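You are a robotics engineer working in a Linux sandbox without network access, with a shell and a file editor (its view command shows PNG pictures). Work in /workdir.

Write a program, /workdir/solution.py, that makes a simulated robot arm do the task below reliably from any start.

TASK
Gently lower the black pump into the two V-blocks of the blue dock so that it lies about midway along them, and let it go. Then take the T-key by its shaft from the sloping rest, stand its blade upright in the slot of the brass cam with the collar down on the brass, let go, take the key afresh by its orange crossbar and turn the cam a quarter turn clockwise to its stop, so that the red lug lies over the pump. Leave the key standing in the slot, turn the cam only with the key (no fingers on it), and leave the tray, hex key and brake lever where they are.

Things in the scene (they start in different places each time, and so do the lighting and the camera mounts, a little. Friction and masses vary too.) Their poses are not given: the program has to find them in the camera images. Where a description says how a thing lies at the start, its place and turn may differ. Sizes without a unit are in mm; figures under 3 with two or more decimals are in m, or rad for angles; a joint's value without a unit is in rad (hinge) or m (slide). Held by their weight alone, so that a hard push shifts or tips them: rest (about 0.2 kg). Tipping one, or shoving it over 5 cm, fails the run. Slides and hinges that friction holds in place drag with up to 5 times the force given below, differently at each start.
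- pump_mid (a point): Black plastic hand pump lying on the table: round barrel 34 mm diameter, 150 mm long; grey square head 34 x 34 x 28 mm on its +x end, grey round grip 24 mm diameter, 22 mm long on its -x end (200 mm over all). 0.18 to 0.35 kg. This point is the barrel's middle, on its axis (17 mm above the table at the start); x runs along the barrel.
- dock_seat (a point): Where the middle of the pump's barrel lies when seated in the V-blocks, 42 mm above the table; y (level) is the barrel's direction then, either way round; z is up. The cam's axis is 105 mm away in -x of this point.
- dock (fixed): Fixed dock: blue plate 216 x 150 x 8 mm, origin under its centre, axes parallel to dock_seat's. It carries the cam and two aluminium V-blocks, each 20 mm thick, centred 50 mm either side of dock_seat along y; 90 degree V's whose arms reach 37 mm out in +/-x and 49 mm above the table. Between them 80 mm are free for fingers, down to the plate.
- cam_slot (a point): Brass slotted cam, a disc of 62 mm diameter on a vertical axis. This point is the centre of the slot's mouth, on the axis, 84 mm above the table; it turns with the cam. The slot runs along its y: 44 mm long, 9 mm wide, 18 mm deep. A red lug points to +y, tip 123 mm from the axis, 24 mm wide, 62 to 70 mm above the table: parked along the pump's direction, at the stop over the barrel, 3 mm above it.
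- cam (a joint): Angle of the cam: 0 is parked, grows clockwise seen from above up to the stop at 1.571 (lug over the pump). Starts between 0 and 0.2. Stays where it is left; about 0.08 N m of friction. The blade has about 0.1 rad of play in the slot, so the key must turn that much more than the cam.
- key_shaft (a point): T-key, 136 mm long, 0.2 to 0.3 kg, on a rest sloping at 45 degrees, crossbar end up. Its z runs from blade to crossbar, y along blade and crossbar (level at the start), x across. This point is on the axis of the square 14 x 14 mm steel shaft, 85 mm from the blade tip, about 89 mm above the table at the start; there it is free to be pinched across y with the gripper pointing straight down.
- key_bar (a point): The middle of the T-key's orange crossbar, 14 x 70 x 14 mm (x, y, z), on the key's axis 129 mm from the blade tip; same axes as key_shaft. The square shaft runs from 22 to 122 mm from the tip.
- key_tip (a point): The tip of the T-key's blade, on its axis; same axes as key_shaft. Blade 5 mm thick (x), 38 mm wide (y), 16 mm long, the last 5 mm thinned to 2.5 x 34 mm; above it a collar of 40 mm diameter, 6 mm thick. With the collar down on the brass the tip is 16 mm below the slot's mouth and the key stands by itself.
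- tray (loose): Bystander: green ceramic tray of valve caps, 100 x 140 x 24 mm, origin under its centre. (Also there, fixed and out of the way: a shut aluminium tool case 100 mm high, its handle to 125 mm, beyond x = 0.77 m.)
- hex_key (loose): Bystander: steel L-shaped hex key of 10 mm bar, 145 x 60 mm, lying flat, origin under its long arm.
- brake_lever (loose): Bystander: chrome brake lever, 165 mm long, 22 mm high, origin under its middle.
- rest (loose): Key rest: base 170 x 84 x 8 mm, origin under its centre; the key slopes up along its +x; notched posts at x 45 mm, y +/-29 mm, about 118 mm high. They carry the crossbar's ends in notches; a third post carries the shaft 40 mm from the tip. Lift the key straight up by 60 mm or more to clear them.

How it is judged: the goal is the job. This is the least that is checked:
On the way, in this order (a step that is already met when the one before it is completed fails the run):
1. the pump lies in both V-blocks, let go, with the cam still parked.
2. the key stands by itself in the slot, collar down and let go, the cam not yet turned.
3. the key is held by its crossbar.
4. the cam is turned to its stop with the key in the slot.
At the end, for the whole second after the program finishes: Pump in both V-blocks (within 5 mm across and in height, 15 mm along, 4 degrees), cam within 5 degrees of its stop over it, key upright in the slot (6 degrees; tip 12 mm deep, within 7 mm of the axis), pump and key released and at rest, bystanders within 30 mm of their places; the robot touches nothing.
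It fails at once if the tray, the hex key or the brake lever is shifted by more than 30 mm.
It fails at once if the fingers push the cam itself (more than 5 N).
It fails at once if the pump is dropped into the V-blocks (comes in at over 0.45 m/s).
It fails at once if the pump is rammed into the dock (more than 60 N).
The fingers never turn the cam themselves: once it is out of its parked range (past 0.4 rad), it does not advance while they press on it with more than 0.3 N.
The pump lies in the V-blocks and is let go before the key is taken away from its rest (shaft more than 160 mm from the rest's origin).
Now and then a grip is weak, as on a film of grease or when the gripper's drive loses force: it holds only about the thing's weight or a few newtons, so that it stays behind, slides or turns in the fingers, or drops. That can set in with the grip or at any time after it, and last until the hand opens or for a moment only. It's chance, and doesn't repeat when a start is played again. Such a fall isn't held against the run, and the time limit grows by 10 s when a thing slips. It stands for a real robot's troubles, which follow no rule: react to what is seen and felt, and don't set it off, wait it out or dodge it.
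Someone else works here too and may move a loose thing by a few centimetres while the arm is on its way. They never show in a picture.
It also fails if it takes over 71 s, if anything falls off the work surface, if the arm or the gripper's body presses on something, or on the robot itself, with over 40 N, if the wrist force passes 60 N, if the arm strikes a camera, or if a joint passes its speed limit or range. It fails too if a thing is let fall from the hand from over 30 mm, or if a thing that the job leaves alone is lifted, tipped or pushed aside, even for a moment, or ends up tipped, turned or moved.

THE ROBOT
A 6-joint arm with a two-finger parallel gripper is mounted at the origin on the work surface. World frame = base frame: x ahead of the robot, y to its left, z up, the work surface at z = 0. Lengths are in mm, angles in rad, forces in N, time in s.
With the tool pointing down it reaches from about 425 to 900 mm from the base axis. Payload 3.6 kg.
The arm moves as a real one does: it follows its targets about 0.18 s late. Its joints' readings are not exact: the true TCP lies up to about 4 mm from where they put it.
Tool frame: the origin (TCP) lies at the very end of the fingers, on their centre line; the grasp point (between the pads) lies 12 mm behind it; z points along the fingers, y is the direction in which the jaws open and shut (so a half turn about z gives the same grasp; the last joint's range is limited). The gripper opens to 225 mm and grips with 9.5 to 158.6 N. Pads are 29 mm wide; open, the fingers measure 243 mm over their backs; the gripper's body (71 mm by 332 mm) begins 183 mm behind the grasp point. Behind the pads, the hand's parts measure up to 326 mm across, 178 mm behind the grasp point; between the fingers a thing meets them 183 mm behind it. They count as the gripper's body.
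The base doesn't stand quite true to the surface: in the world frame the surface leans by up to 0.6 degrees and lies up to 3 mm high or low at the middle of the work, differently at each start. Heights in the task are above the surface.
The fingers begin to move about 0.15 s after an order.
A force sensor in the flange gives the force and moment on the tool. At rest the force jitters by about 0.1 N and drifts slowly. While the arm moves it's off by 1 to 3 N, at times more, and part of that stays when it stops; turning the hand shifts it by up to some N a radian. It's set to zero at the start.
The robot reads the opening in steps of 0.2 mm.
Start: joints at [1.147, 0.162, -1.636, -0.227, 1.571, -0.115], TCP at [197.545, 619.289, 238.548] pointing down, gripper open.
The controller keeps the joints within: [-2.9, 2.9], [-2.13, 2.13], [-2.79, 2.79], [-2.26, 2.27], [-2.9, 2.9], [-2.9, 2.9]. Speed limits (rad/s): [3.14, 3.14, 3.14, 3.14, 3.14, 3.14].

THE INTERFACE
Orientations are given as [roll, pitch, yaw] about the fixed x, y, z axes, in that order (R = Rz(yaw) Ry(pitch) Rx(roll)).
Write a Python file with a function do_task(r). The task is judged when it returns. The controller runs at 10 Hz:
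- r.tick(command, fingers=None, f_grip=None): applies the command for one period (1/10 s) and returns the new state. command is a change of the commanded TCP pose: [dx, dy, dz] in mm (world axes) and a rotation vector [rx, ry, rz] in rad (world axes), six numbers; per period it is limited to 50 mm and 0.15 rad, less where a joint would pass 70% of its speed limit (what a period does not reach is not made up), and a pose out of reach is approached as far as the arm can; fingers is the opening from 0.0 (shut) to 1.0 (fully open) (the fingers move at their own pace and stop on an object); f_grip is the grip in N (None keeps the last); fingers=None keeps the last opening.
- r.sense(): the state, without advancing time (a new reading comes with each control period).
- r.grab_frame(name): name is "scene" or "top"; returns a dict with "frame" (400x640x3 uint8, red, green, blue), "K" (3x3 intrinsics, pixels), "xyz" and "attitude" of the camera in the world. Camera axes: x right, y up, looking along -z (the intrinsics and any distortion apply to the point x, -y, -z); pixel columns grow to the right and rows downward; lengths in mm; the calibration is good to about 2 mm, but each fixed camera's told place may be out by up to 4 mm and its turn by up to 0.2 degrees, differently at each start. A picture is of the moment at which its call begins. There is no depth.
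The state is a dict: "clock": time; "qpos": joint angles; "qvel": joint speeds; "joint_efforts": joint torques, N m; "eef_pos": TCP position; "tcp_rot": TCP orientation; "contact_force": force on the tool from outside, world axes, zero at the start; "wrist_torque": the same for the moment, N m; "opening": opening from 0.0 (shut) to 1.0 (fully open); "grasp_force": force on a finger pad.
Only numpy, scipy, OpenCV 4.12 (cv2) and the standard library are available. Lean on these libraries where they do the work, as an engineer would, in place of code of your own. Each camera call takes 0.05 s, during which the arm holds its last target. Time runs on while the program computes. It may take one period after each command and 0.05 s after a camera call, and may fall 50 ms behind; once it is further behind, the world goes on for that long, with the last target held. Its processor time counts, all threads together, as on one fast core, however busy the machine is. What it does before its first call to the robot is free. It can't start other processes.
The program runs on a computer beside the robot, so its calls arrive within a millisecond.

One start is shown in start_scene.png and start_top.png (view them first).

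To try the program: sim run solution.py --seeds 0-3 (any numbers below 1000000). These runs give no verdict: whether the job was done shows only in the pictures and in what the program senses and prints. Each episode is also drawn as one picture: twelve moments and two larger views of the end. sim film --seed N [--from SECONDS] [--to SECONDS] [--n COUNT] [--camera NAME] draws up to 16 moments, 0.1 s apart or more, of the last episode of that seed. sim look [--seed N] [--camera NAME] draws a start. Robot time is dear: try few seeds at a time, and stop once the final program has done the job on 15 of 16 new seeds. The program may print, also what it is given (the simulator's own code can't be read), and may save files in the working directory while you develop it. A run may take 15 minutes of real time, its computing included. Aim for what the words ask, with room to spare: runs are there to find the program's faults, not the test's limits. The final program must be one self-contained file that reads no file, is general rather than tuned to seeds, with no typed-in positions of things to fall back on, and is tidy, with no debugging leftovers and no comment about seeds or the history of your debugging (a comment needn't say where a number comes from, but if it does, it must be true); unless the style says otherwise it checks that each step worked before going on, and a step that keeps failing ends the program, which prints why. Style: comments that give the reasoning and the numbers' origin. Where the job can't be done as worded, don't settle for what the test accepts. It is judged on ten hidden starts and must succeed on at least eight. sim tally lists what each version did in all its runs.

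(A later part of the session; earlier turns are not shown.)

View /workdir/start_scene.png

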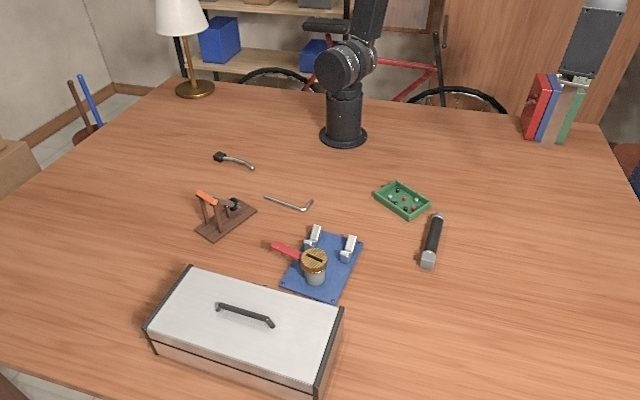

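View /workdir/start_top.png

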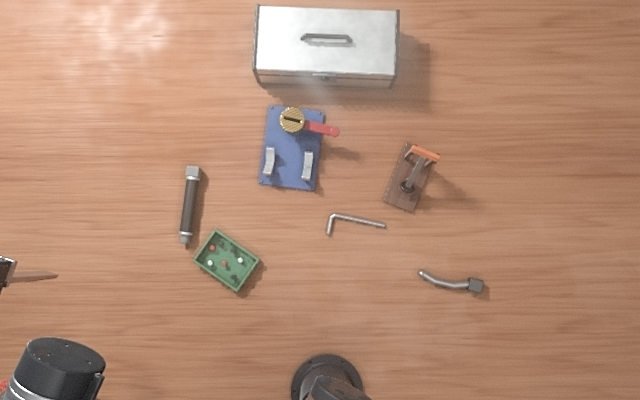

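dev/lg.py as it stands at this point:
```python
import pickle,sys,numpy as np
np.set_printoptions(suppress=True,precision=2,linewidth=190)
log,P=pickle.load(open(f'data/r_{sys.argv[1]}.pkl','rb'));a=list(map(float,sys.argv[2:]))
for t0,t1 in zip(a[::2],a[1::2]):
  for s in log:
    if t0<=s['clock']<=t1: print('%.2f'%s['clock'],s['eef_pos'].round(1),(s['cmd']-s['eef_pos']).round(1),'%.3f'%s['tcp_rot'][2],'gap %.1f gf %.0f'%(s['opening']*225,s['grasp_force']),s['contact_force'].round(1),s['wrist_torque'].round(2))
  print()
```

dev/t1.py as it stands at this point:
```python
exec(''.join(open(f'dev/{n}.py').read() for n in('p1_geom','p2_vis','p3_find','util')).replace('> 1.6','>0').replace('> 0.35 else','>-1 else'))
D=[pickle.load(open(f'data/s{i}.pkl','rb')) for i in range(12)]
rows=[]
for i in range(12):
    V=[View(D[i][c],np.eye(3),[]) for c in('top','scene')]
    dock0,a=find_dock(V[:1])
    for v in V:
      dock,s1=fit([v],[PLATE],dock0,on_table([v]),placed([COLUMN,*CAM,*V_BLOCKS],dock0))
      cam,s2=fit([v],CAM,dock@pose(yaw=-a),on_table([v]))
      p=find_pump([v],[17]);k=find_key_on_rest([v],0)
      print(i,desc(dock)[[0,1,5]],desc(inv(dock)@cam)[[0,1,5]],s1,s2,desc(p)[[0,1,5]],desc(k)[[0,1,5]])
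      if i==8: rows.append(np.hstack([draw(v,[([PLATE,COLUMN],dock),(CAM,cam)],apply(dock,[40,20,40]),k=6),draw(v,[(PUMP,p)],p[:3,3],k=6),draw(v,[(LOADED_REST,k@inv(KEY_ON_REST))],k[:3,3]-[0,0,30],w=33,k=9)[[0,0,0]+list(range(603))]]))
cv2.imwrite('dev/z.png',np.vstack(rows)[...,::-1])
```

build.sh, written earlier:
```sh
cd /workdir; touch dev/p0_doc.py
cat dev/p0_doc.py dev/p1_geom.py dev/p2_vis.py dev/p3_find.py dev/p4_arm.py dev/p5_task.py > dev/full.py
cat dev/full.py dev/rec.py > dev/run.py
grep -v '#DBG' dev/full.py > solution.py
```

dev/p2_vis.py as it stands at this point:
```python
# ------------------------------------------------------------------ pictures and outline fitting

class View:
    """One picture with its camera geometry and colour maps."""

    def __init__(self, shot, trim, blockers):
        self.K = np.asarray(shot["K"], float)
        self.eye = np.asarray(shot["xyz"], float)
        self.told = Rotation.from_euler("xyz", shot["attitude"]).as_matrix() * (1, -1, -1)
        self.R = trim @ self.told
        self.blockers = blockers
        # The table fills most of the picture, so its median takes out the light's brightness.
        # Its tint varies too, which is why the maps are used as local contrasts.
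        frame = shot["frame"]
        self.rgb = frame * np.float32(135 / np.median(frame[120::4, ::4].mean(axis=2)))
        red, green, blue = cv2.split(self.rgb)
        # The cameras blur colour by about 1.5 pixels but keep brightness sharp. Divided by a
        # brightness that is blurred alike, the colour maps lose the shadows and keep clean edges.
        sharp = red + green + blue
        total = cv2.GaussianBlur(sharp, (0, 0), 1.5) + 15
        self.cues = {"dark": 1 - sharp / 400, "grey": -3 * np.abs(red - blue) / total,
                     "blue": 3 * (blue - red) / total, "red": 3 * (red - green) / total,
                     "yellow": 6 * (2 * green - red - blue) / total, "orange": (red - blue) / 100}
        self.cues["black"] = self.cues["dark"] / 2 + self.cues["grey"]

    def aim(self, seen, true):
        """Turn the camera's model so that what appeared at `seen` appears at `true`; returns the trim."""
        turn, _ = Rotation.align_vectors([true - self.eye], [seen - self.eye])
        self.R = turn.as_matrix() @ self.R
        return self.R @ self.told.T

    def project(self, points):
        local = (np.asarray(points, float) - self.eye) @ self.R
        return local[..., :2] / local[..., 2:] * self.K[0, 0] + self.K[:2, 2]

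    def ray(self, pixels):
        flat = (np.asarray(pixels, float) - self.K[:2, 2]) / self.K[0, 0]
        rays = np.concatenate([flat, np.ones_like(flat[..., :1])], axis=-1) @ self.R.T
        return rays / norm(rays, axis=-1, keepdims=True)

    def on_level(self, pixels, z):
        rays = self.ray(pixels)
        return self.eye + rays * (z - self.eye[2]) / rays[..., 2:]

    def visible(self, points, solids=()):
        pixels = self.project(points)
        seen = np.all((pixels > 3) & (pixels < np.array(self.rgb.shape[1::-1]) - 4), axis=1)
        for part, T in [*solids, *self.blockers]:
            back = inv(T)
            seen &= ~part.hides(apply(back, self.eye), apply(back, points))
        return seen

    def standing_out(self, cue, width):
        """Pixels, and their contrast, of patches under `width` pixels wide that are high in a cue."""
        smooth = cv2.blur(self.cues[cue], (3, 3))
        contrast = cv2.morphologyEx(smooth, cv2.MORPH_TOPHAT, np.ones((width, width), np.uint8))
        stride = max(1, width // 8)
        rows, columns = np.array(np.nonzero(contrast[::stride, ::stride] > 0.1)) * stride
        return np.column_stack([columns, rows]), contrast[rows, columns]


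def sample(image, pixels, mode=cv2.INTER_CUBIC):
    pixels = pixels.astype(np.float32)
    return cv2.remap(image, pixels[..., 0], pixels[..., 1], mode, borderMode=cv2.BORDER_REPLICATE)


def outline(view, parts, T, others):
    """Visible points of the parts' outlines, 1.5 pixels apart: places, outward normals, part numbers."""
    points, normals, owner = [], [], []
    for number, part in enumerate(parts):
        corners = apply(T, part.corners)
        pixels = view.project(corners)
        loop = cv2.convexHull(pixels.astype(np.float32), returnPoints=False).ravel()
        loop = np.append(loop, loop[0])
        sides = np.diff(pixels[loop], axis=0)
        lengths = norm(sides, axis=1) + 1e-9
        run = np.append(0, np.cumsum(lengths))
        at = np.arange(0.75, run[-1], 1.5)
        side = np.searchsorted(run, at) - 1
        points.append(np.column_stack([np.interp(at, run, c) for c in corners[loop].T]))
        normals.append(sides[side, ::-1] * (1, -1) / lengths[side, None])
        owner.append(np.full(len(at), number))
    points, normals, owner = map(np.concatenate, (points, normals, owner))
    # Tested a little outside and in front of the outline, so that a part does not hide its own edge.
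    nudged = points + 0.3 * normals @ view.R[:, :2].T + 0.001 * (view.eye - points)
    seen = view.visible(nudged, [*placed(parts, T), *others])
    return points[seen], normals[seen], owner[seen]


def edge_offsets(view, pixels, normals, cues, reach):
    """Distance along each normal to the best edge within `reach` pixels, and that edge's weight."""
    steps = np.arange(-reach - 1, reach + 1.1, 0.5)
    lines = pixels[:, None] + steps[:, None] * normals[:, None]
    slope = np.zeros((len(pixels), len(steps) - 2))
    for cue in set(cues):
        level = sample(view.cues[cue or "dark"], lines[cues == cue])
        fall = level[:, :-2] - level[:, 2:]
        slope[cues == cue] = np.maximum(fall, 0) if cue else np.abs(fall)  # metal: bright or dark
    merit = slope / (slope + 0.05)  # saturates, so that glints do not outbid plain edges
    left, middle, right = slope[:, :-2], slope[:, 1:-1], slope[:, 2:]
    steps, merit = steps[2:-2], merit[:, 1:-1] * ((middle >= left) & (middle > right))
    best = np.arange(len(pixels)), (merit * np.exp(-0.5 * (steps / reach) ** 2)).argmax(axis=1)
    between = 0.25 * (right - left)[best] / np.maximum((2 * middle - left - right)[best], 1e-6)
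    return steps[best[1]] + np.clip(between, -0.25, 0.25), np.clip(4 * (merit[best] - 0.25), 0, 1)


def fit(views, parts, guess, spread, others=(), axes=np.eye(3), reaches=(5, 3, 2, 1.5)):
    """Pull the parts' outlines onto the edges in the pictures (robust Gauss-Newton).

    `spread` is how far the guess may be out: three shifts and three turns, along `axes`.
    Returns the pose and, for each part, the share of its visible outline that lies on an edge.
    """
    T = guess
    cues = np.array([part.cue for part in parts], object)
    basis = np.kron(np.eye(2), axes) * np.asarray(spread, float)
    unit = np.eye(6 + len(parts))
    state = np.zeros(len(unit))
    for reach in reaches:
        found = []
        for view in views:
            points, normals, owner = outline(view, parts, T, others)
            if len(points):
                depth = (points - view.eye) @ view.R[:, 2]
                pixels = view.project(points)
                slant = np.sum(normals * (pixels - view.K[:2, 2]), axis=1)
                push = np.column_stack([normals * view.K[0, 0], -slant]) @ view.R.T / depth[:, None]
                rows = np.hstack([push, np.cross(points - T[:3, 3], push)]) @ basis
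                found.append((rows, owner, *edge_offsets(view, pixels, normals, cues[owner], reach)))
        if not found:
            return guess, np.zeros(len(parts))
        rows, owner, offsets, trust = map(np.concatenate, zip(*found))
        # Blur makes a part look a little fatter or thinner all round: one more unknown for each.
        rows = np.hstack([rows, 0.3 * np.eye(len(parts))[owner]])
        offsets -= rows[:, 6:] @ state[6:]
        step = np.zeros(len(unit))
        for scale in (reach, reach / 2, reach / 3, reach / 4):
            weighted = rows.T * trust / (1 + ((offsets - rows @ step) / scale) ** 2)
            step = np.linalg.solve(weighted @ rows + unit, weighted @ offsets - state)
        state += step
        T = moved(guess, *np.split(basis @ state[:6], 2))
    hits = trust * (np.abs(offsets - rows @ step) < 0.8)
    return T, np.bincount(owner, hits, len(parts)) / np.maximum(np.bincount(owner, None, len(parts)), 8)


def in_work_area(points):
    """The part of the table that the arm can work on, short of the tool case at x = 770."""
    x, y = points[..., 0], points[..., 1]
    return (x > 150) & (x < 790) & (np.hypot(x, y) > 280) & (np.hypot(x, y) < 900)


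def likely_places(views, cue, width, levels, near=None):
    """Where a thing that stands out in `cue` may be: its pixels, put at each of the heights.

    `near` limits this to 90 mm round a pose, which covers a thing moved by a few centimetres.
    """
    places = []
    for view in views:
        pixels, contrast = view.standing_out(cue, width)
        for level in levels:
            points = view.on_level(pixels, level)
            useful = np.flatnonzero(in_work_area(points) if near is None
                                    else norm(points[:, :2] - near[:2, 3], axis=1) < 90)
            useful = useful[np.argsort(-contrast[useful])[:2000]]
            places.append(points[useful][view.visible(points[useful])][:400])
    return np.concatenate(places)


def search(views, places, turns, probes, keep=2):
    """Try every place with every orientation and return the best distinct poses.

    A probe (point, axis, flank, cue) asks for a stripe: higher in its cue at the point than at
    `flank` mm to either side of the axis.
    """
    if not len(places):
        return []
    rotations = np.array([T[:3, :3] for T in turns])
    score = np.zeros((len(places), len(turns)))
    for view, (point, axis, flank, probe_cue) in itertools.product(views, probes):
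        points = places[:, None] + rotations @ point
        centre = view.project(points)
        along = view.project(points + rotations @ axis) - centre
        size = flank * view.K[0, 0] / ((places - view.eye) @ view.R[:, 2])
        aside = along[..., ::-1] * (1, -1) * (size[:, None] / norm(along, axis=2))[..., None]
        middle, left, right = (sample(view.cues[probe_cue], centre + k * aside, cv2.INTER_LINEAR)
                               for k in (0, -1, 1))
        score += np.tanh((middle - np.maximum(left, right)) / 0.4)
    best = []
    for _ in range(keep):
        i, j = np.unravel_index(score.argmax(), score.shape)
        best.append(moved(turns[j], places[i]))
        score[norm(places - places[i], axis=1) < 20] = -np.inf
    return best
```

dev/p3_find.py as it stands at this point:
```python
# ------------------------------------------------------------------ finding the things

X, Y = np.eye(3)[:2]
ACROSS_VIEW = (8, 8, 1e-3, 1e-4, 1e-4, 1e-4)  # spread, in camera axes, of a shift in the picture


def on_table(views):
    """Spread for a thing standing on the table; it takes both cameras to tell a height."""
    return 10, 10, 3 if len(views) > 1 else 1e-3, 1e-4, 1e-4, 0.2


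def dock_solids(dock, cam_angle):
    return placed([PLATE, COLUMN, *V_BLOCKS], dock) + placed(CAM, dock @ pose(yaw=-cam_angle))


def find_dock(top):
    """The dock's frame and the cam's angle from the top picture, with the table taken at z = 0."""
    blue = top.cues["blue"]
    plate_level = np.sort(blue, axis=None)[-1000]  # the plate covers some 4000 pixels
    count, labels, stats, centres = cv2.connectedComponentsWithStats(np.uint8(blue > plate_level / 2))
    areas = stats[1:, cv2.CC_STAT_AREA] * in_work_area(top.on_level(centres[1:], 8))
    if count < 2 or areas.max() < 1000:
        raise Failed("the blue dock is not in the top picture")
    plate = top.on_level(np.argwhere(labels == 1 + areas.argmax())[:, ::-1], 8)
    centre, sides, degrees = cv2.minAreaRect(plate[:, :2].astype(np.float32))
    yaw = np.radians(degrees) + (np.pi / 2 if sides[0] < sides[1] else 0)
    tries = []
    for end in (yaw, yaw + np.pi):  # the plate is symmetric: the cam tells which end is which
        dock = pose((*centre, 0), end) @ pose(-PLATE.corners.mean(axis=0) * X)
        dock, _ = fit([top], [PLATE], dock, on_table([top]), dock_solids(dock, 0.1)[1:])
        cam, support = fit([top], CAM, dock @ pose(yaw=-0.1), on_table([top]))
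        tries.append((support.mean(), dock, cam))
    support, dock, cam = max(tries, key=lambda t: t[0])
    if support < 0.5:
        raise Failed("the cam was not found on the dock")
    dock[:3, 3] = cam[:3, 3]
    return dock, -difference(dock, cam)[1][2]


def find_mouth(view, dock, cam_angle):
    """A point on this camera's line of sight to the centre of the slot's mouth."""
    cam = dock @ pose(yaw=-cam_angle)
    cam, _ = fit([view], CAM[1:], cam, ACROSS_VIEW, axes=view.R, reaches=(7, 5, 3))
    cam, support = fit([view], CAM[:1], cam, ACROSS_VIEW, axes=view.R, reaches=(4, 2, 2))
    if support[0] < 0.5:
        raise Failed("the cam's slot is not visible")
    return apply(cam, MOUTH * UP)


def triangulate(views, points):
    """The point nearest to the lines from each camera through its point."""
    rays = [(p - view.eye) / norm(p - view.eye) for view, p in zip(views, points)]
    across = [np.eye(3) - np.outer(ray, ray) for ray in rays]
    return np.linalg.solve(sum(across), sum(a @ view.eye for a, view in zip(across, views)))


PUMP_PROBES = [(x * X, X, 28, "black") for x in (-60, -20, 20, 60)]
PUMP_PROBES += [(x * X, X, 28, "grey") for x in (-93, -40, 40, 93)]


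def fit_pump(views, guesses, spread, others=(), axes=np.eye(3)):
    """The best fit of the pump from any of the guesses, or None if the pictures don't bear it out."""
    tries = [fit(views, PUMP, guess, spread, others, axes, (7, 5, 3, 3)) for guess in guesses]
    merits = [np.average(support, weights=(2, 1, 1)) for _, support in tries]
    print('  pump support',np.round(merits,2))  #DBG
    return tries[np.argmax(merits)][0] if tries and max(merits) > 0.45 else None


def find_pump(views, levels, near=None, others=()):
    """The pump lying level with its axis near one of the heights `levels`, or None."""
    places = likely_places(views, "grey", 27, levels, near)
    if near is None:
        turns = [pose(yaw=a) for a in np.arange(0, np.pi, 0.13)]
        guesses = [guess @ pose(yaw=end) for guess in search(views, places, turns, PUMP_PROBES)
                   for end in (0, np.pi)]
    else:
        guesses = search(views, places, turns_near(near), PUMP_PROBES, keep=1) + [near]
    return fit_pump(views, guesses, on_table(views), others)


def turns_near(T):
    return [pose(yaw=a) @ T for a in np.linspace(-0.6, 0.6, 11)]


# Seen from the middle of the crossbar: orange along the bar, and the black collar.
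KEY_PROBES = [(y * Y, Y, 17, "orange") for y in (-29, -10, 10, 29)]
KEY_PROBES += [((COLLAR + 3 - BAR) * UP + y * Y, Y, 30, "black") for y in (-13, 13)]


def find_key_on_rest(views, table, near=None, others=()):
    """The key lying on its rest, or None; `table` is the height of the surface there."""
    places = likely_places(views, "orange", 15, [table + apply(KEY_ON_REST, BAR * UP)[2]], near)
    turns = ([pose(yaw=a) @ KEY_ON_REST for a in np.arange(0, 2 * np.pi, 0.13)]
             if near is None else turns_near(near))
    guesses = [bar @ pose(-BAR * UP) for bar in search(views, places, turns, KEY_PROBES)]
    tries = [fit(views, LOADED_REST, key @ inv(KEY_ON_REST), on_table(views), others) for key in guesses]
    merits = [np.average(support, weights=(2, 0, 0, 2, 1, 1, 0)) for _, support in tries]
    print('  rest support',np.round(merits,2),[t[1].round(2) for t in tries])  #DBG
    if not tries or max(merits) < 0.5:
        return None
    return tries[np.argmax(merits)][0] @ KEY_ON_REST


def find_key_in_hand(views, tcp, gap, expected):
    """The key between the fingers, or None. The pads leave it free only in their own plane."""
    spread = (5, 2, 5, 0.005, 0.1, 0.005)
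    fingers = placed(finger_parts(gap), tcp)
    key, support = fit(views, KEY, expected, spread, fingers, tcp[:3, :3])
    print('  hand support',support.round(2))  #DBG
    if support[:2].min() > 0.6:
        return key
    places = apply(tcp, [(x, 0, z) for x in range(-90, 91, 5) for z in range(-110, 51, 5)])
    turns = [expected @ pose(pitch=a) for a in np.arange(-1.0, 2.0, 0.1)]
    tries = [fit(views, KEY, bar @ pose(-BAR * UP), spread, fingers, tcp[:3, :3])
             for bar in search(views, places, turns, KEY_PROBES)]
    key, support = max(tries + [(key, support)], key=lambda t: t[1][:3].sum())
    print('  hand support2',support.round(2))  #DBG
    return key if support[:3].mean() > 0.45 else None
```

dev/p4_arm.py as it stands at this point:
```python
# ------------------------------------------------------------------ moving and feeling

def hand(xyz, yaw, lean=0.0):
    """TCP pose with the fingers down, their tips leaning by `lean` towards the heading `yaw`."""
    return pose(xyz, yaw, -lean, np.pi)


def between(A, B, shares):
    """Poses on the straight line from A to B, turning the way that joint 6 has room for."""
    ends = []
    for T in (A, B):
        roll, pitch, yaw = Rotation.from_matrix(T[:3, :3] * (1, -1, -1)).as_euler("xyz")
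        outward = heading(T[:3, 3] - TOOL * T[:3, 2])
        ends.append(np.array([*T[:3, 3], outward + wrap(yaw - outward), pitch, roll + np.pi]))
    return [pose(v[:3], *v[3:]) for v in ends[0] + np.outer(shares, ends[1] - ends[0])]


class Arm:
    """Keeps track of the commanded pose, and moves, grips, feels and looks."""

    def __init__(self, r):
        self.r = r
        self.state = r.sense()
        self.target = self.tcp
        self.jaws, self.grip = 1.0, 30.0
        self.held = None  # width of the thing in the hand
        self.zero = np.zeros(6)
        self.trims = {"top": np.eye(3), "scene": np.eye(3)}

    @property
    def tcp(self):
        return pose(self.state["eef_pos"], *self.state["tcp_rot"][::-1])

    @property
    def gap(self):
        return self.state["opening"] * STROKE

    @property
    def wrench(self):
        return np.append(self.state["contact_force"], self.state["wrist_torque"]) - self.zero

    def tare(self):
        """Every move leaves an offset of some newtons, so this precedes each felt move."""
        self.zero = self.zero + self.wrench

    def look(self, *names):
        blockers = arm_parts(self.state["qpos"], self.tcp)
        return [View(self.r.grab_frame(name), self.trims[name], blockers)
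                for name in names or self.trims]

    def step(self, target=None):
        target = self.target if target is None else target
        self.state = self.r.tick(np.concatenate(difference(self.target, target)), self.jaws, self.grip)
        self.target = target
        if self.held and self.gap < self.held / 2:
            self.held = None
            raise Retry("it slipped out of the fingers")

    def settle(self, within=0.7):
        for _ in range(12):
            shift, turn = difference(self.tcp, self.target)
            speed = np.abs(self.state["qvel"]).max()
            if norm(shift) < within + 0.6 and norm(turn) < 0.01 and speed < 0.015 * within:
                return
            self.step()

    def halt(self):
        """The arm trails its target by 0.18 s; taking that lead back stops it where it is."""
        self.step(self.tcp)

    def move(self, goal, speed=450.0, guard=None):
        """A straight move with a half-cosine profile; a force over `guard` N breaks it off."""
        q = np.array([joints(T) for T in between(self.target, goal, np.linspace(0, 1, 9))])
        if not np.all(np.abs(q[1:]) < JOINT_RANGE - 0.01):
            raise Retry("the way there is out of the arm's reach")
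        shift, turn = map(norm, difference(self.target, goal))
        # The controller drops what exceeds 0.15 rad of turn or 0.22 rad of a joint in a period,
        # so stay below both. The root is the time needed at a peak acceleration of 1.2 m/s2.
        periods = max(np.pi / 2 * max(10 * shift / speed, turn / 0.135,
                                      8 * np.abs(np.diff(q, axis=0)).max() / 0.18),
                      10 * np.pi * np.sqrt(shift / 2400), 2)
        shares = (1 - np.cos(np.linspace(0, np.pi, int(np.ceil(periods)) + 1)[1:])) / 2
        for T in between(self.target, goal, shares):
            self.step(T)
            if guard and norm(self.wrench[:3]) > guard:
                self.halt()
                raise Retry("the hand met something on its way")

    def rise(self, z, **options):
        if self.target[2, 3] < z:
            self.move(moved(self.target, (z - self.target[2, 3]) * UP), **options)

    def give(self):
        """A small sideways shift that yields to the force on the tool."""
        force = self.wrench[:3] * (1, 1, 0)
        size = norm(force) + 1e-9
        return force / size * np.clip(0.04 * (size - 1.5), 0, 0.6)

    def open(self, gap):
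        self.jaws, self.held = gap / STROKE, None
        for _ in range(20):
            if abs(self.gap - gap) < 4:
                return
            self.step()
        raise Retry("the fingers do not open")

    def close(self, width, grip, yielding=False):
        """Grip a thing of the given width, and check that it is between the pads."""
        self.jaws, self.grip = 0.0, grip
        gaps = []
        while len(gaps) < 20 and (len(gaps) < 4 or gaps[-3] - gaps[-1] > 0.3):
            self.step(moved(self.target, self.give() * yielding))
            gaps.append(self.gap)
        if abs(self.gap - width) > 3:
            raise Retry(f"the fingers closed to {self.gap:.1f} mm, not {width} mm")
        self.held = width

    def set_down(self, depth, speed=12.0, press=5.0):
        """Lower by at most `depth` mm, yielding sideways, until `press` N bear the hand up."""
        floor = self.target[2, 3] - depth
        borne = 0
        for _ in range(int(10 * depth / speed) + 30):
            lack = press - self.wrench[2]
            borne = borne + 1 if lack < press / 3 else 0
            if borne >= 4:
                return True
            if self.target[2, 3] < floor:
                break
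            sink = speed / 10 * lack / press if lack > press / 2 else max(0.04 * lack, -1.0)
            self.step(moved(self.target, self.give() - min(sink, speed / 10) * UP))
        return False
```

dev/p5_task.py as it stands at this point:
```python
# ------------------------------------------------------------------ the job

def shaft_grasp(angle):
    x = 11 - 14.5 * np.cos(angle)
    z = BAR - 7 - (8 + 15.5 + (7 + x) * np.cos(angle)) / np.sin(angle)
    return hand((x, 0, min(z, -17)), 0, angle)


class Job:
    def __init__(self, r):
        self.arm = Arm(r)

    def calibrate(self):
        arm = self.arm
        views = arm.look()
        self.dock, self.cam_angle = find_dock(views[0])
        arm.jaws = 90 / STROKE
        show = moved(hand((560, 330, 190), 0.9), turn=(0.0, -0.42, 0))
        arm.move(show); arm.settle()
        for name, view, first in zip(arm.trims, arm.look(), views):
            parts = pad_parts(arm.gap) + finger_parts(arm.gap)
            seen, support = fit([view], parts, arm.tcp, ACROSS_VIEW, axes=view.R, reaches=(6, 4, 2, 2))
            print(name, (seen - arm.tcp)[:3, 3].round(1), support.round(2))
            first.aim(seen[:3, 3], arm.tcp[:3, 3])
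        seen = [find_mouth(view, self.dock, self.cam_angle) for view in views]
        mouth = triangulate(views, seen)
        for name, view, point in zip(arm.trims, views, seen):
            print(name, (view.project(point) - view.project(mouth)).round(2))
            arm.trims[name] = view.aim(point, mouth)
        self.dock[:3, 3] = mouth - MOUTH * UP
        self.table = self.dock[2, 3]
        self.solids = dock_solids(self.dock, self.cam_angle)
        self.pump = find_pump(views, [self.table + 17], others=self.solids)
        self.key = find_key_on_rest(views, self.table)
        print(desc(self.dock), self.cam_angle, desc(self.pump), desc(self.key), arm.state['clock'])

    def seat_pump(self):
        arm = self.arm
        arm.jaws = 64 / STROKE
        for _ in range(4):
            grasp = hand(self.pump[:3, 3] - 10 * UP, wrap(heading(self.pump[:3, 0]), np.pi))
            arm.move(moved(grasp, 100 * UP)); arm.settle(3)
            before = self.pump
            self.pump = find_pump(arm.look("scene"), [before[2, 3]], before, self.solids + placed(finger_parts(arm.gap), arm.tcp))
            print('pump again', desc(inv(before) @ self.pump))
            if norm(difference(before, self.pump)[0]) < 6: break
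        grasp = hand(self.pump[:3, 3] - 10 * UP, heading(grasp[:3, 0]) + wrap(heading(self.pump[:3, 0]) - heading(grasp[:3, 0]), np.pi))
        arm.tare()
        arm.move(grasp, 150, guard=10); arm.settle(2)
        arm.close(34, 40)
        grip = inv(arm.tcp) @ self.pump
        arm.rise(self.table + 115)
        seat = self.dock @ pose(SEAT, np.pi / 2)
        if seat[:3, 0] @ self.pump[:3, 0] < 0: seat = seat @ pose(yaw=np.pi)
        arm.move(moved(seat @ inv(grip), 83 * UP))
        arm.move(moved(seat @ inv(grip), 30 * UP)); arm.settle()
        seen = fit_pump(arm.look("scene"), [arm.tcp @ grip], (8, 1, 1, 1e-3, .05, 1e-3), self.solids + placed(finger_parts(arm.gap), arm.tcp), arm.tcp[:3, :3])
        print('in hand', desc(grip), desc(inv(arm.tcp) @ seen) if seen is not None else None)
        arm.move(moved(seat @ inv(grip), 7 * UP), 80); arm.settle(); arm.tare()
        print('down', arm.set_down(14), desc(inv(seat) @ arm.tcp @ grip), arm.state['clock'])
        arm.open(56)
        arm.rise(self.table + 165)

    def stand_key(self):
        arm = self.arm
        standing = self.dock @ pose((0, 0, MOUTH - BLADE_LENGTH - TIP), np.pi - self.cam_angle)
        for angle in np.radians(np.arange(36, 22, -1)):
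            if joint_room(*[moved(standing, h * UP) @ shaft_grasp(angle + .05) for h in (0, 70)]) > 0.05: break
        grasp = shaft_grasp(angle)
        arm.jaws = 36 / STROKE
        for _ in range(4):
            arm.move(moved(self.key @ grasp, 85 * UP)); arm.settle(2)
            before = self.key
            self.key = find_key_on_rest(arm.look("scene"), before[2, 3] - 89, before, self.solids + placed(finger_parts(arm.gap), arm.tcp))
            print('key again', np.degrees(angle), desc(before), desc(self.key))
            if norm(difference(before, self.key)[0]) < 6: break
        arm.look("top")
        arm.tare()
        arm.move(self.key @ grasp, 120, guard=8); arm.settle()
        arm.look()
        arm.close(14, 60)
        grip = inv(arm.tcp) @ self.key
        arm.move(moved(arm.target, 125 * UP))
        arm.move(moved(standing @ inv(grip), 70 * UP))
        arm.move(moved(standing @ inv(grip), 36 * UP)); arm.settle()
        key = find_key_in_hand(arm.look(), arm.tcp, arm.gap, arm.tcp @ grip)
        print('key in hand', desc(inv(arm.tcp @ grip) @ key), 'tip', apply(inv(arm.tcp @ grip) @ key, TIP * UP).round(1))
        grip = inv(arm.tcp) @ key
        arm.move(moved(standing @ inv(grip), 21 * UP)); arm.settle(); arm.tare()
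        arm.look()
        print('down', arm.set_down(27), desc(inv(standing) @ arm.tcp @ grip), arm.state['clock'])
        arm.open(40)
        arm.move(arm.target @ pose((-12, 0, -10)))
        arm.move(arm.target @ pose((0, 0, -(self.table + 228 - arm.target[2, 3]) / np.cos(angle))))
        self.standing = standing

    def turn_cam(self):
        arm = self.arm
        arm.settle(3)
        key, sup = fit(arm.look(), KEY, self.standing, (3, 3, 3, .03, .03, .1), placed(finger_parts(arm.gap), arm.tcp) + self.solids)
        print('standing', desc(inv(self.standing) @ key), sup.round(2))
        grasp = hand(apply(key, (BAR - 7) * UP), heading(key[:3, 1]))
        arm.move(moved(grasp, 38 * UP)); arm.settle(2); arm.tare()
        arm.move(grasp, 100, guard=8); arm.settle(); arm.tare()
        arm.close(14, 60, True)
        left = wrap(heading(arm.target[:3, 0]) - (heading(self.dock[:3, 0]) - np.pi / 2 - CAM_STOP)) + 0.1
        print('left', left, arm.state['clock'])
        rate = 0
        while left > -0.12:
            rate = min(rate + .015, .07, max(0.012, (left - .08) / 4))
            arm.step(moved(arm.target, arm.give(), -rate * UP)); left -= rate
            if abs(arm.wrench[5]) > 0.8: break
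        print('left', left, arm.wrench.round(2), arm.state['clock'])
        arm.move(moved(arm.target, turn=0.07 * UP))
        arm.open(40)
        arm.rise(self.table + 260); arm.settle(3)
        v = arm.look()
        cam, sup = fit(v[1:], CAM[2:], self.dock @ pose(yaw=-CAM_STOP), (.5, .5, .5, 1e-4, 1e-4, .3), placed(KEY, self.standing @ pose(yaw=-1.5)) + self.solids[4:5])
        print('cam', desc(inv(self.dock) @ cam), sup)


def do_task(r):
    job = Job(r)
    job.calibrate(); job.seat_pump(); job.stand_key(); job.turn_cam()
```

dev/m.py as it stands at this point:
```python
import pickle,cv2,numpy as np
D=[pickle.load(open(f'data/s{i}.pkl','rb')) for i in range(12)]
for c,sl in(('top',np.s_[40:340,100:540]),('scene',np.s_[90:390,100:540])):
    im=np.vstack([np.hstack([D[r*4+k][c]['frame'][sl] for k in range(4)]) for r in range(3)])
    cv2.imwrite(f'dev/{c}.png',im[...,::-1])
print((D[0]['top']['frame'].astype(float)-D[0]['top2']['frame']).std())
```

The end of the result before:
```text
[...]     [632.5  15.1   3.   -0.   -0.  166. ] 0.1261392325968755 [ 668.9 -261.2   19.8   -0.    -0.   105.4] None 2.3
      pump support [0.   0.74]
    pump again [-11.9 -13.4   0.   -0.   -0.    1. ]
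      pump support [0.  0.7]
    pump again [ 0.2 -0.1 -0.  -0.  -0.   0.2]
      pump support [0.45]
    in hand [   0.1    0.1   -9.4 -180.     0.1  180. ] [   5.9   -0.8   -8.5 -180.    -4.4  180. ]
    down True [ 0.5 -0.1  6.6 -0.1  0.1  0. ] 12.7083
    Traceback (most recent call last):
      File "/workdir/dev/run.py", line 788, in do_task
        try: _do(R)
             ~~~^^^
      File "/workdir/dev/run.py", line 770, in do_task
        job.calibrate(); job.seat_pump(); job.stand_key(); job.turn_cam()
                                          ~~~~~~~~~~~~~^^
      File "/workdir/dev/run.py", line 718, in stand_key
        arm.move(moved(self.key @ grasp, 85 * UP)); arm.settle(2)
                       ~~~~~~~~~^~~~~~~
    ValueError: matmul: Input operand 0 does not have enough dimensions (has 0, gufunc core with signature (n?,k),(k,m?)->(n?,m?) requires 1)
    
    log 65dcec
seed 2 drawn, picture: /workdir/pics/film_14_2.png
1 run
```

```bash
cd /workdir; python3 dev/lg.py 65dcec 6.3 13.6; cat > dev/pics.py <<'E'
import pickle,sys,numpy as np,cv2
log,P=pickle.load(open(f'data/r_{sys.argv[1]}.pkl','rb'))
print([(i,n,round(s['clock'],1)) for i,(n,d,s) in enumerate(P)])
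I=[P[int(i)][1]['frame'] for i in sys.argv[2:]]
while len(I)%3: I.append(I[0]*0)
cv2.imwrite('dev/z.png',np.vstack([np.hstack(I[k:k+3]) for k in range(0,len(I),3)])[...,::-1])
E
python3 dev/pics.py 65dcec 0 1 2 3 4 6
```

View /workdir/dev/z.png

```text
6.36 [ 686.3 -269.4  107.3] [ -1.3   0.4 -14.7] -1.285 gap 63.9 gf 0 [-3.8  0.5  2.1] [ 0.04 -0.1  -0.02]
6.46 [ 687.5 -270.   101.3] [ -2.5   1.  -20.7] -1.284 gap 63.9 gf 0 [-3.8  0.6  2.4] [ 0.05 -0.08 -0.03]
6.56 [ 686.6 -269.5   90.1] [ -1.6   0.5 -23.1] -1.284 gap 63.9 gf 0 [-3.1  0.3  0.6] [ 0.07 -0.02 -0.01]
6.66 [ 686.  -269.2   77.1] [ -0.9   0.3 -24.4] -1.283 gap 63.9 gf 0 [-4.3 -0.1  0.3] [ 0.05 -0.02 -0.01]
6.76 [ 685.8 -269.1   63.6] [ -0.8   0.2 -24.6] -1.283 gap 63.9 gf 0 [-2.9  0.6  0.5] [ 0.06 -0.04 -0.02]
6.86 [ 685.7 -269.1   50. ] [ -0.7   0.2 -22.9] -1.282 gap 63.9 gf 0 [-3.3  0.8  0.7] [ 0.06 -0.03 -0.03]
6.96 [ 685.6 -269.    37.2] [ -0.5   0.2 -19.4] -1.282 gap 63.9 gf 0 [-3.4  0.8  0.2] [ 0.06 -0.04 -0.02]
7.06 [ 685.4 -268.9   26.2] [ -0.4   0.1 -14.4] -1.281 gap 63.9 gf 0 [-3.5  0.7 -0.4] [ 0.06 -0.05 -0.01]
7.16 [ 685.2 -268.8   18.1] [-0.1 -0.  -8.3] -1.281 gap 63.9 gf 0 [-3.6  0.5 -0.3] [ 0.05 -0.05 -0.01]
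7.26 [ 685.1 -268.8   13.4] [-0.  -0.1 -3.6] -1.281 gap 63.9 gf 0 [-4.   0.4 -0.2] [ 0.06 -0.04 -0.02]
7.36 [ 685.2 -268.8   11.5] [-0.1 -0.  -1.7] -1.281 gap 63.9 gf 0 [-4.   0.8  0.3] [ 0.06 -0.05 -0.01]
7.46 [ 685.3 -268.8   10.9] [-0.2  0.  -1.1] -1.281 gap 63.9 gf 0 [-3.8  1.   0.5] [ 0.05 -0.04 -0.02]
7.56 [ 685.3 -268.8   10.7] [-0.2  0.  -0.9] -1.281 gap 63.9 gf 0 [-4.   0.6  0.6] [ 0.05 -0.06 -0.02]
7.66 [ 685.3 -268.8   10.6] [-0.2 -0.  -0.8] -1.281 gap 61.0 gf 0 [-3.7  1.2  0.9] [ 0.09 -0.01 -0.03]
7.76 [ 685.2 -268.8   10.5] [-0.1 -0.  -0.7] -1.281 gap 49.4 gf 0 [-4.   0.8  0.7] [ 0.09 -0.03 -0.02]
7.86 [ 685.2 -268.8   10.4] [-0.1 -0.  -0.6] -1.281 gap 36.1 gf 0 [-5.5  1.4  1.1] [ 0.09  0.38 -0.01]
7.96 [ 685.2 -268.7   10.4] [-0.1 -0.1 -0.6] -1.281 gap 33.4 gf 40 [-3.5  0.3  1.1] [-0.06 -0.11 -0.03]
8.06 [ 685.2 -268.7   10.5] [-0.1 -0.1 -0.6] -1.281 gap 33.4 gf 40 [-3.7  0.1  1.1] [-0.05 -0.11 -0.04]
8.16 [ 685.2 -268.7   10.4] [-0.1 -0.1 -0.6] -1.281 gap 33.4 gf 40 [-3.5  0.6  0.9] [-0.06 -0.11 -0.05]
8.26 [ 685.2 -268.7   10.4] [-0.1 -0.1  4.7] -1.281 gap 33.4 gf 40 [-3.6  0.3  0.9] [-0.05 -0.12 -0.05]
8.36 [ 684.6 -268.5   10.5] [ 0.4 -0.4 19.7] -1.281 gap 33.4 gf 40 [-2.  -0.9 -1.1] [-0.26 -0.53 -0.02]
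8.46 [ 679.9 -266.    14.6] [ 5.2 -2.8 37.3] -1.281 gap 33.4 gf 40 [-4.4  1.  -8.5] [ 0.14  0.2  -0.02]
8.56 [ 680.7 -266.4   31.3] [ 4.4 -2.4 44.7] -1.281 gap 33.4 gf 40 [-3.4  0.3 -4.9] [-0.01 -0.12 -0.02]
8.66 [ 681.6 -266.9   52.4] [ 3.5 -1.9 45.3] -1.281 gap 33.4 gf 40 [-3.2  0.8 -3.7] [ 0.   -0.1  -0.01]
8.76 [ 682.2 -267.2   74. ] [ 2.9 -1.6 38.6] -1.281 gap 33.4 gf 40 [-3.3  0.7 -2.3] [ 0.01 -0.12 -0.02]
8.86 [ 682.6 -267.4   92.4] [ 2.4 -1.4 25.7] -1.281 gap 33.4 gf 40 [-4.   0.2 -0.4] [ 0.01 -0.1  -0.03]
8.96 [ 682.5 -267.3  104.2] [ 0.3  3.  13.9] -1.281 gap 33.4 gf 40 [-3.9  0.4 -1.6] [-0.01 -0.16 -0.02]
9.06 [ 681.6 -266.5  111.5] [-5.4 15.4  6.6] -1.281 gap 33.4 gf 40 [-5.2 -1.6 -5.3] [-0.2   0.19  0.  ]
9.16 [ 680.2 -259.8  118.3] [-14.6  29.9  -0.2] -1.299 gap 33.4 gf 40 [-1.1 -3.8  0. ] [-0.45 -0.43 -0.02]
9.26 [ 671.3 -243.2  118.4] [-19.6  41.2  -0.2] -1.326 gap 33.4 gf 40 [-2.4 -1.7 -3.7] [-0.31 -0.18 -0.01]
9.36 [ 660.6 -220.4  119. ] [-25.3  51.4  -0.7] -1.364 gap 33.4 gf 40 [-2.2 -1.5 -1.7] [-0.27 -0.21 -0.  ]
9.46 [ 647.  -191.5  119.5] [-29.8  58.8  -1.2] -1.413 gap 33.4 gf 40 [-1.8 -0.9 -2.1] [-0.19 -0.16 -0.01]
9.56 [ 631.1 -158.2  119.8] [-32.5  62.8  -1.4] -1.470 gap 33.4 gf 40 [-2.2 -0.9 -2.6] [-0.11 -0.12 -0.  ]
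9.66 [ 613.8 -122.4  120. ] [-33.2  63.1  -1.6] -1.531 gap 33.4 gf 40 [-2.3  0.  -2.5] [ 0.01 -0.09 -0.  ]
9.76 [596.  -86.1 120.2] [-31.9  59.9  -1.7] -1.593 gap 33.4 gf 40 [-4.3  0.6 -3.4] [ 0.12 -0.01 -0.02]
9.86 [578.9 -51.7 120.2] [-28.7  53.4  -1.6] -1.652 gap 33.4 gf 40 [-3.7  2.3 -3.2] [ 0.21  0.03 -0.02]
9.96 [563.3 -21.  120.1] [-23.7  43.9  -1.5] -1.705 gap 33.4 gf 40 [-4.5  1.8 -2.5] [ 0.29  0.07 -0.01]
10.06 [550.4   4.1 120. ] [-17.4  32.   -1.3] -1.748 gap 33.4 gf 40 [-4.5  3.4 -1.4] [0.38 0.11 0.  ]
10.16 [540.8  22.4 119.9] [-10.   18.2  -1.2] -1.780 gap 33.4 gf 40 [-5.   4.3 -2.4] [ 0.41  0.15 -0.02]
10.26 [535.2  33.  119.5] [-4.4  7.6 -5.9] -1.799 gap 33.4 gf 40 [-4.6  2.7 -1.5] [0.32 0.11 0.  ]
10.36 [533.1  37.8 117.1] [ -2.3   2.8 -16.8] -1.809 gap 33.4 gf 40 [-3.3  2.  -3. ] [ 0.21  0.01 -0.01]
10.46 [533.6  39.6 111.4] [ -2.8   1.  -27.5] -1.813 gap 33.4 gf 40 [-3.7  1.9  0.5] [ 0.09 -0.04 -0.  ]
10.56 [533.2  40.3  98.9] [ -2.4   0.3 -28.2] -1.814 gap 33.4 gf 40 [-3.5  1.8 -2.3] [ 0.05  0.01 -0.  ]
10.66 [532.8  40.5  85.6] [ -2.    0.1 -20. ] -1.815 gap 33.4 gf 40 [-2.9  2.1 -4.5] [ 0.02  0.01 -0.  ]
10.76 [532.4  40.6  76.3] [ -1.6   0.  -10.7] -1.815 gap 33.4 gf 40 [-3.6  1.9 -4.1] [ 0.03 -0.01 -0.  ]
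10.86 [532.1  40.8  71.3] [-1.3 -0.2 -5.7] -1.816 gap 33.4 gf 40 [-3.9  1.5 -2.7] [ 0.03 -0.   -0.  ]
10.96 [531.8  41.   68.9] [-1.  -0.4 -3.2] -1.816 gap 33.4 gf 40 [-3.3  1.2 -2.7] [ 0.03 -0.01 -0.01]
11.06 [531.5  41.2  67.6] [-0.7 -0.6 -2. ] -1.816 gap 33.4 gf 40 [-3.6  1.4 -2.5] [ 0.03 -0.01  0.  ]
11.16 [531.3  41.3  66.9] [-0.5 -0.7 -1.3] -1.816 gap 33.4 gf 40 [-3.6  1.7 -2.3] [ 0.03 -0.02 -0.  ]
11.26 [531.1  41.4  66.6] [-0.4 -0.8 -0.9] -1.816 gap 33.4 gf 40 [-3.4  1.5 -2.1] [ 0.03 -0.03  0.  ]
11.41 [531.1  41.4  66.2] [-0.3 -0.8 -2.7] -1.816 gap 33.4 gf 40 [-3.6  1.5 -1.5] [ 0.03 -0.03 -0.01]
11.51 [531.1  41.4  64.9] [-0.4 -0.8 -7.2] -1.816 gap 33.4 gf 40 [-3.6  1.5 -1.3] [ 0.04 -0.05  0.  ]
11.61 [531.2  41.1  61.2] [ -0.4  -0.5 -10.6] -1.816 gap 33.4 gf 40 [-3.8  1.9 -1.7] [-0.   -0.04  0.01]
11.71 [531.   41.   55.5] [ -0.2  -0.4 -10.7] -1.816 gap 33.4 gf 40 [-3.4  1.6 -2. ] [ 0.04 -0.03 -0.  ]
11.81 [530.8  41.   49.7] [-0.  -0.4 -7. ] -1.816 gap 33.4 gf 40 [-3.2  1.3 -2.6] [ 0.04 -0.03 -0.01]
11.91 [530.7  40.9  45.7] [ 0.1 -0.3 -3. ] -1.816 gap 33.4 gf 40 [-3.5  1.9 -3.1] [ 0.03 -0.03  0.  ]
12.01 [530.7  40.9  44. ] [ 0.  -0.3 -1.3] -1.816 gap 33.4 gf 40 [-3.6  1.4 -2.3] [ 0.02 -0.03  0.01]
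12.11 [530.9  40.9  43.5] [-0.1 -0.3 -0.8] -1.816 gap 33.4 gf 40 [-3.5  1.7 -2.6] [ 0.03 -0.04 -0.  ]
12.21 [531.   40.9  43.3] [-0.2 -0.3 -0.7] -1.816 gap 33.4 gf 40 [-3.4  1.6 -2.6] [ 0.04 -0.03 -0.01]
12.31 [531.   40.9  43.2] [-0.2 -0.3 -1.8] -1.816 gap 33.4 gf 40 [-3.3  1.5 -2.3] [ 0.04 -0.05 -0.01]
12.41 [531.   40.9  42.6] [-0.2 -0.3 -2.3] -1.816 gap 33.4 gf 40 [-10.3   2.8   7.6] [ 0.33  2.23 -0.08]
12.51 [531.1  40.9  42.4] [-0.6 -0.3 -1.9] -1.816 gap 33.4 gf 40 [-33.3   4.4  41. ] [ 0.87 10.31 -0.12]
12.61 [531.1  41.   42.3] [-1.1 -0.3 -0.8] -1.816 gap 33.4 gf 40 [-32.2   2.6  39.8] [ 0.31  9.86 -0.01]
12.71 [531.   41.   42.2] [-1.7 -0.3  0.3] -1.816 gap 33.4 gf 40 [-30.    3.4  39.2] [ 0.6   9.25 -0.03]
12.81 [530.9  41.   42.1] [-1.5 -0.3  0.4] -1.816 gap 33.4 gf 40 [-26.9   4.   35.8] [ 0.76  8.02 -0.09]
12.91 [530.6  41.   41.9] [-1.2 -0.3  0.6] -1.816 gap 36.5 gf 0 [-3.   4.2 -0.7] [ 0.39 -0.02  0.  ]
13.01 [530.5  41.   41.8] [-1.1 -0.3  0.7] -1.816 gap 48.1 gf 0 [-3.   1.7 -0.8] [ 0.04 -0.12  0.  ]
13.11 [530.5  41.1  41.8] [-1.1 -0.3  0.7] -1.816 gap 55.0 gf 0 [-3.4  1.4  0.3] [ 0.06 -0.02  0.  ]
13.21 [529.8  41.1  41.9] [-0.4 -0.4  5.4] -1.816 gap 55.8 gf 0 [-3.3  1.4 -0.5] [ 0.05 -0.08 -0.02]
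13.31 [526.7  41.3  43.2] [ 2.6 -0.6 17.6] -1.816 gap 56.0 gf 0 [-2.5  2.  -0.6] [ 0.05 -0.19 -0.01]
13.41 [524.3  41.4  50.3] [ 5.1 -0.7 30.9] -1.816 gap 56.0 gf 0 [-4.2  1.5 -3. ] [ 0.05 -0.01 -0.01]
13.51 [524.9  41.4  65.4] [ 4.5 -0.7 39.9] -1.816 gap 56.0 gf 0 [-3.5  2.  -1.4] [ 0.06 -0.07 -0.  ]

[(0, 'top', 0.0), (1, 'scene', 0.0), (2, 'top', 2.3), (3, 'scene', 2.3), (4, 'scene', 5.4), (5, 'scene', 6.0), (6, 'scene', 11.3)]
```

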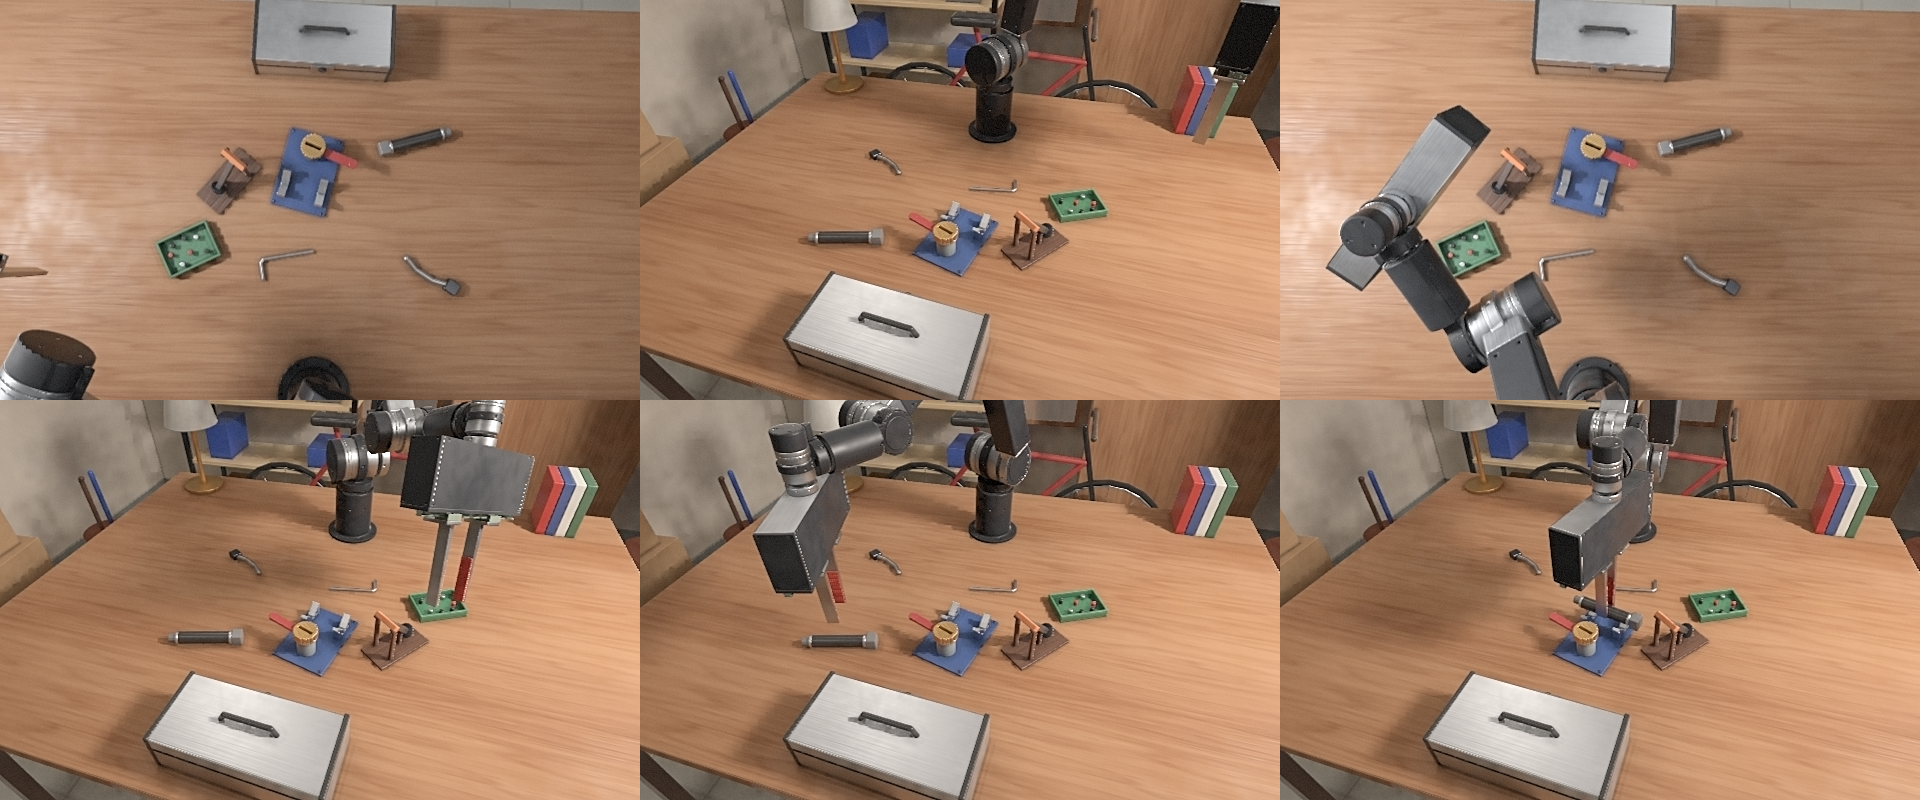

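```bash
cd /workdir; python3 - <<'E'
s=open('dev/p2_vis.py').read()
s=s.replace('''        smooth = cv2.blur(self.cues[cue], (3, 3))
        contrast = cv2.morphologyEx(smooth,''','''        # Raised to the table's level first, or anything on the blue plate would count as orange.
        level = np.maximum(self.cues[cue], np.median(self.cues[cue][120::4, ::4]) - np.float32(0.1))
        contrast = cv2.morphologyEx(level,''')
s=s.replace("levels, near=None):","levels, near, others):").replace("view.visible(points[useful])][:400]","view.visible(points[useful], others)][:400]")
open('dev/p2_vis.py','w').write(s)
s=open('dev/p3_find.py').read()
s=s.replace("27, levels, near)","27, levels, near, others)").replace("BAR * UP)[2]], near)","BAR * UP)[2]], near, others)")
open('dev/p3_find.py','w').write(s)
s=open('dev/p4_arm.py').read()
s=s[:s.index("    def set_down")]+'''    def creep(self, floor, speed=3.5):
        """Sink to the height `floor`, and return the force of a touch on the way (else None).

        The arm is stiff (about 30 N/mm measured) and answers two periods late, so the force of
        a touch is set by the speed. It backs off at once, by more than that overrun.
        """
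        for _ in range(int(10 * max(self.target[2, 3] - floor, 0) / speed) + 1):
            self.step(moved(self.target, -speed / 10 * UP))
            force = self.wrench[:3]
            if force[2] > 2.0 or norm(force[:2]) > 2.5:
                self.step(moved(self.target, (1.2 + 0.2 * speed) * UP))
                return max(force, self.wrench[:3], key=norm)
        return None


'''
s=s.replace("def move(self, goal, speed=450.0, guard=None):","def move(self, goal, speed=450.0, guard=None):")
open('dev/p4_arm.py','w').write(s)
s=open('dev/p5_task.py').read()
s=s.replace('''        show = moved(hand((560, 330, 190), 0.9), turn=(0.0, -0.42, 0))
''','''        show = showing_pose(views)
''').replace("class Job:",'''def showing_pose(views):
    """A pose in free air that shows both cameras a pad against the plainest background."""
    options = [hand((x, y, 190), -0.7, 0.5) for x in (540, 580, 620, 660, 700) for y in range(120, 361, 40)]
    around = [(x, y, z) for x in (-20, 0, 20) for y in (-55, -45, -35, 35, 45, 55) for z in range(-100, 21, 10)]
    busy = [cv2.blur(np.abs(cv2.Laplacian(view.cues["dark"], -1)) + 5 * np.abs(cv2.Laplacian(view.cues["red"], -1)), (5, 5))
            for view in views]
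    return min(options, key=lambda T: sum(sample(b, view.project(apply(T, around))[None]).mean()
                                          for b, view in zip(busy, views)))


class Job:''')
s=s.replace("find_key_on_rest(views, self.table)","find_key_on_rest(views, self.table, others=self.solids)")
a=s.index("        arm.move(moved(seat @ inv(grip), 7 * UP), 80)");b=s.index("        arm.rise(self.table + 165)")
s=s[:a]+'''        arm.grip = 15
        arm.move(moved(seat @ inv(grip), 7 * UP), 60); arm.settle(); arm.tare()
        floor = (seat @ inv(grip))[2, 3] - 6
        last = 0
        for _ in range(8):
            force = arm.creep(floor)
            side = force @ seat[:3, 1]
            print('touch', force, desc(inv(seat) @ arm.tcp @ grip), arm.state['clock'])
            if abs(side) < 0.3 * force[2] or side * last < 0: break
            last = side
            arm.move(moved(arm.target, 1.3 * np.sign(side) * seat[:3, 1]))
        arm.open(56)
        arm.move(moved(arm.target, 10 * UP), 40)
'''+s[b:]
a=s.index("        print('down', arm.set_down(27)");b=s.index("        arm.open(40)\n        arm.move(arm.target @")
s=s[:a]+'''        z = (standing @ inv(grip))[2, 3]
        for floor, speed in ((z + 10, 4), (z + 4, 8), (z - 4, 3.5)):
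            force = arm.creep(floor, speed)
            if force is not None: break
        print('touch', force, desc(inv(standing) @ arm.tcp @ grip), arm.state['clock'])
        if arm.tcp[2, 3] > z + 5: return
'''+s[b:]
s=s.replace("        arm.move(moved(arm.target, 125 * UP))","        arm.move(moved(arm.target, 15 * UP), 35); arm.move(moved(arm.target, 110 * UP), 200)")
s=s.replace("arm.close(14, 60, True)","arm.close(14, 15, True); arm.move(moved(arm.target, 1.5 * UP)); arm.grip = 40; arm.step(); arm.step()")
open('dev/p5_task.py','w').write(s)
E
cat > dev/t1.py <<'E'
exec(open('dev/full.py').read()+open('dev/util.py').read())
D=[pickle.load(open(f'data/s{i}.pkl','rb')) for i in range(12)]
for i in range(12):
    s=D[i]['state'];B=arm_parts(s['qpos'],pose(s['eef_pos'],*s['tcp_rot'][::-1]))
    V=[View(D[i][c],np.eye(3),B) for c in('top','scene')]
    dock,a=find_dock(V[0]);seen=[find_mouth(v,dock,a) for v in V];m=triangulate(V,seen)
    for v,p in zip(V,seen): v.aim(p,m)
    dock[:3,3]=m-84*UP;S=dock_solids(dock,a);z=dock[2,3]
    p=find_pump(V,[z+17],others=S);k=find_key_on_rest(V,z,others=S)
    p2=find_pump(V[1:],[p[2,3]],moved(p,(20,20,0),(0,0,.2)),S);k2=find_key_on_rest(V[1:],k[2,3]-89,moved(k,(20,20,0),(0,0,.2)),S)
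    print(i,desc(dock)[:3],round(a,3),desc(p)[:3],desc(k)[:3],(desc(p2)-desc(p))[[0,1,5]],(desc(k2)-desc(k))[[0,1,5]],showing_pose(V)[:3,3])
E
sh dev/build.sh; python3 dev/t1.py
```

```text
  pump support [0.52 0.7  0.54 0.54]
  rest support [0.15 0.24] [array([0.23, 0.24, 0.13, 0.  , 0.08, 0.35, 0.43]), array([0.25, 0.11, 0.28, 0.07, 0.36, 0.42, 0.5 ])]
  pump support [0.   0.55]
Traceback (most recent call last):
  File "/workdir/dev/t1.py", line 10, in <module>
    p2=find_pump(V[1:],[p[2,3]],moved(p,(20,20,0),(0,0,.2)),S);k2=find_key_on_rest(V[1:],k[2,3]-89,moved(k,(20,20,0),(0,0,.2)),S)
                                                                                         ~^^^^^
TypeError: 'NoneType' object is not subscriptable
```

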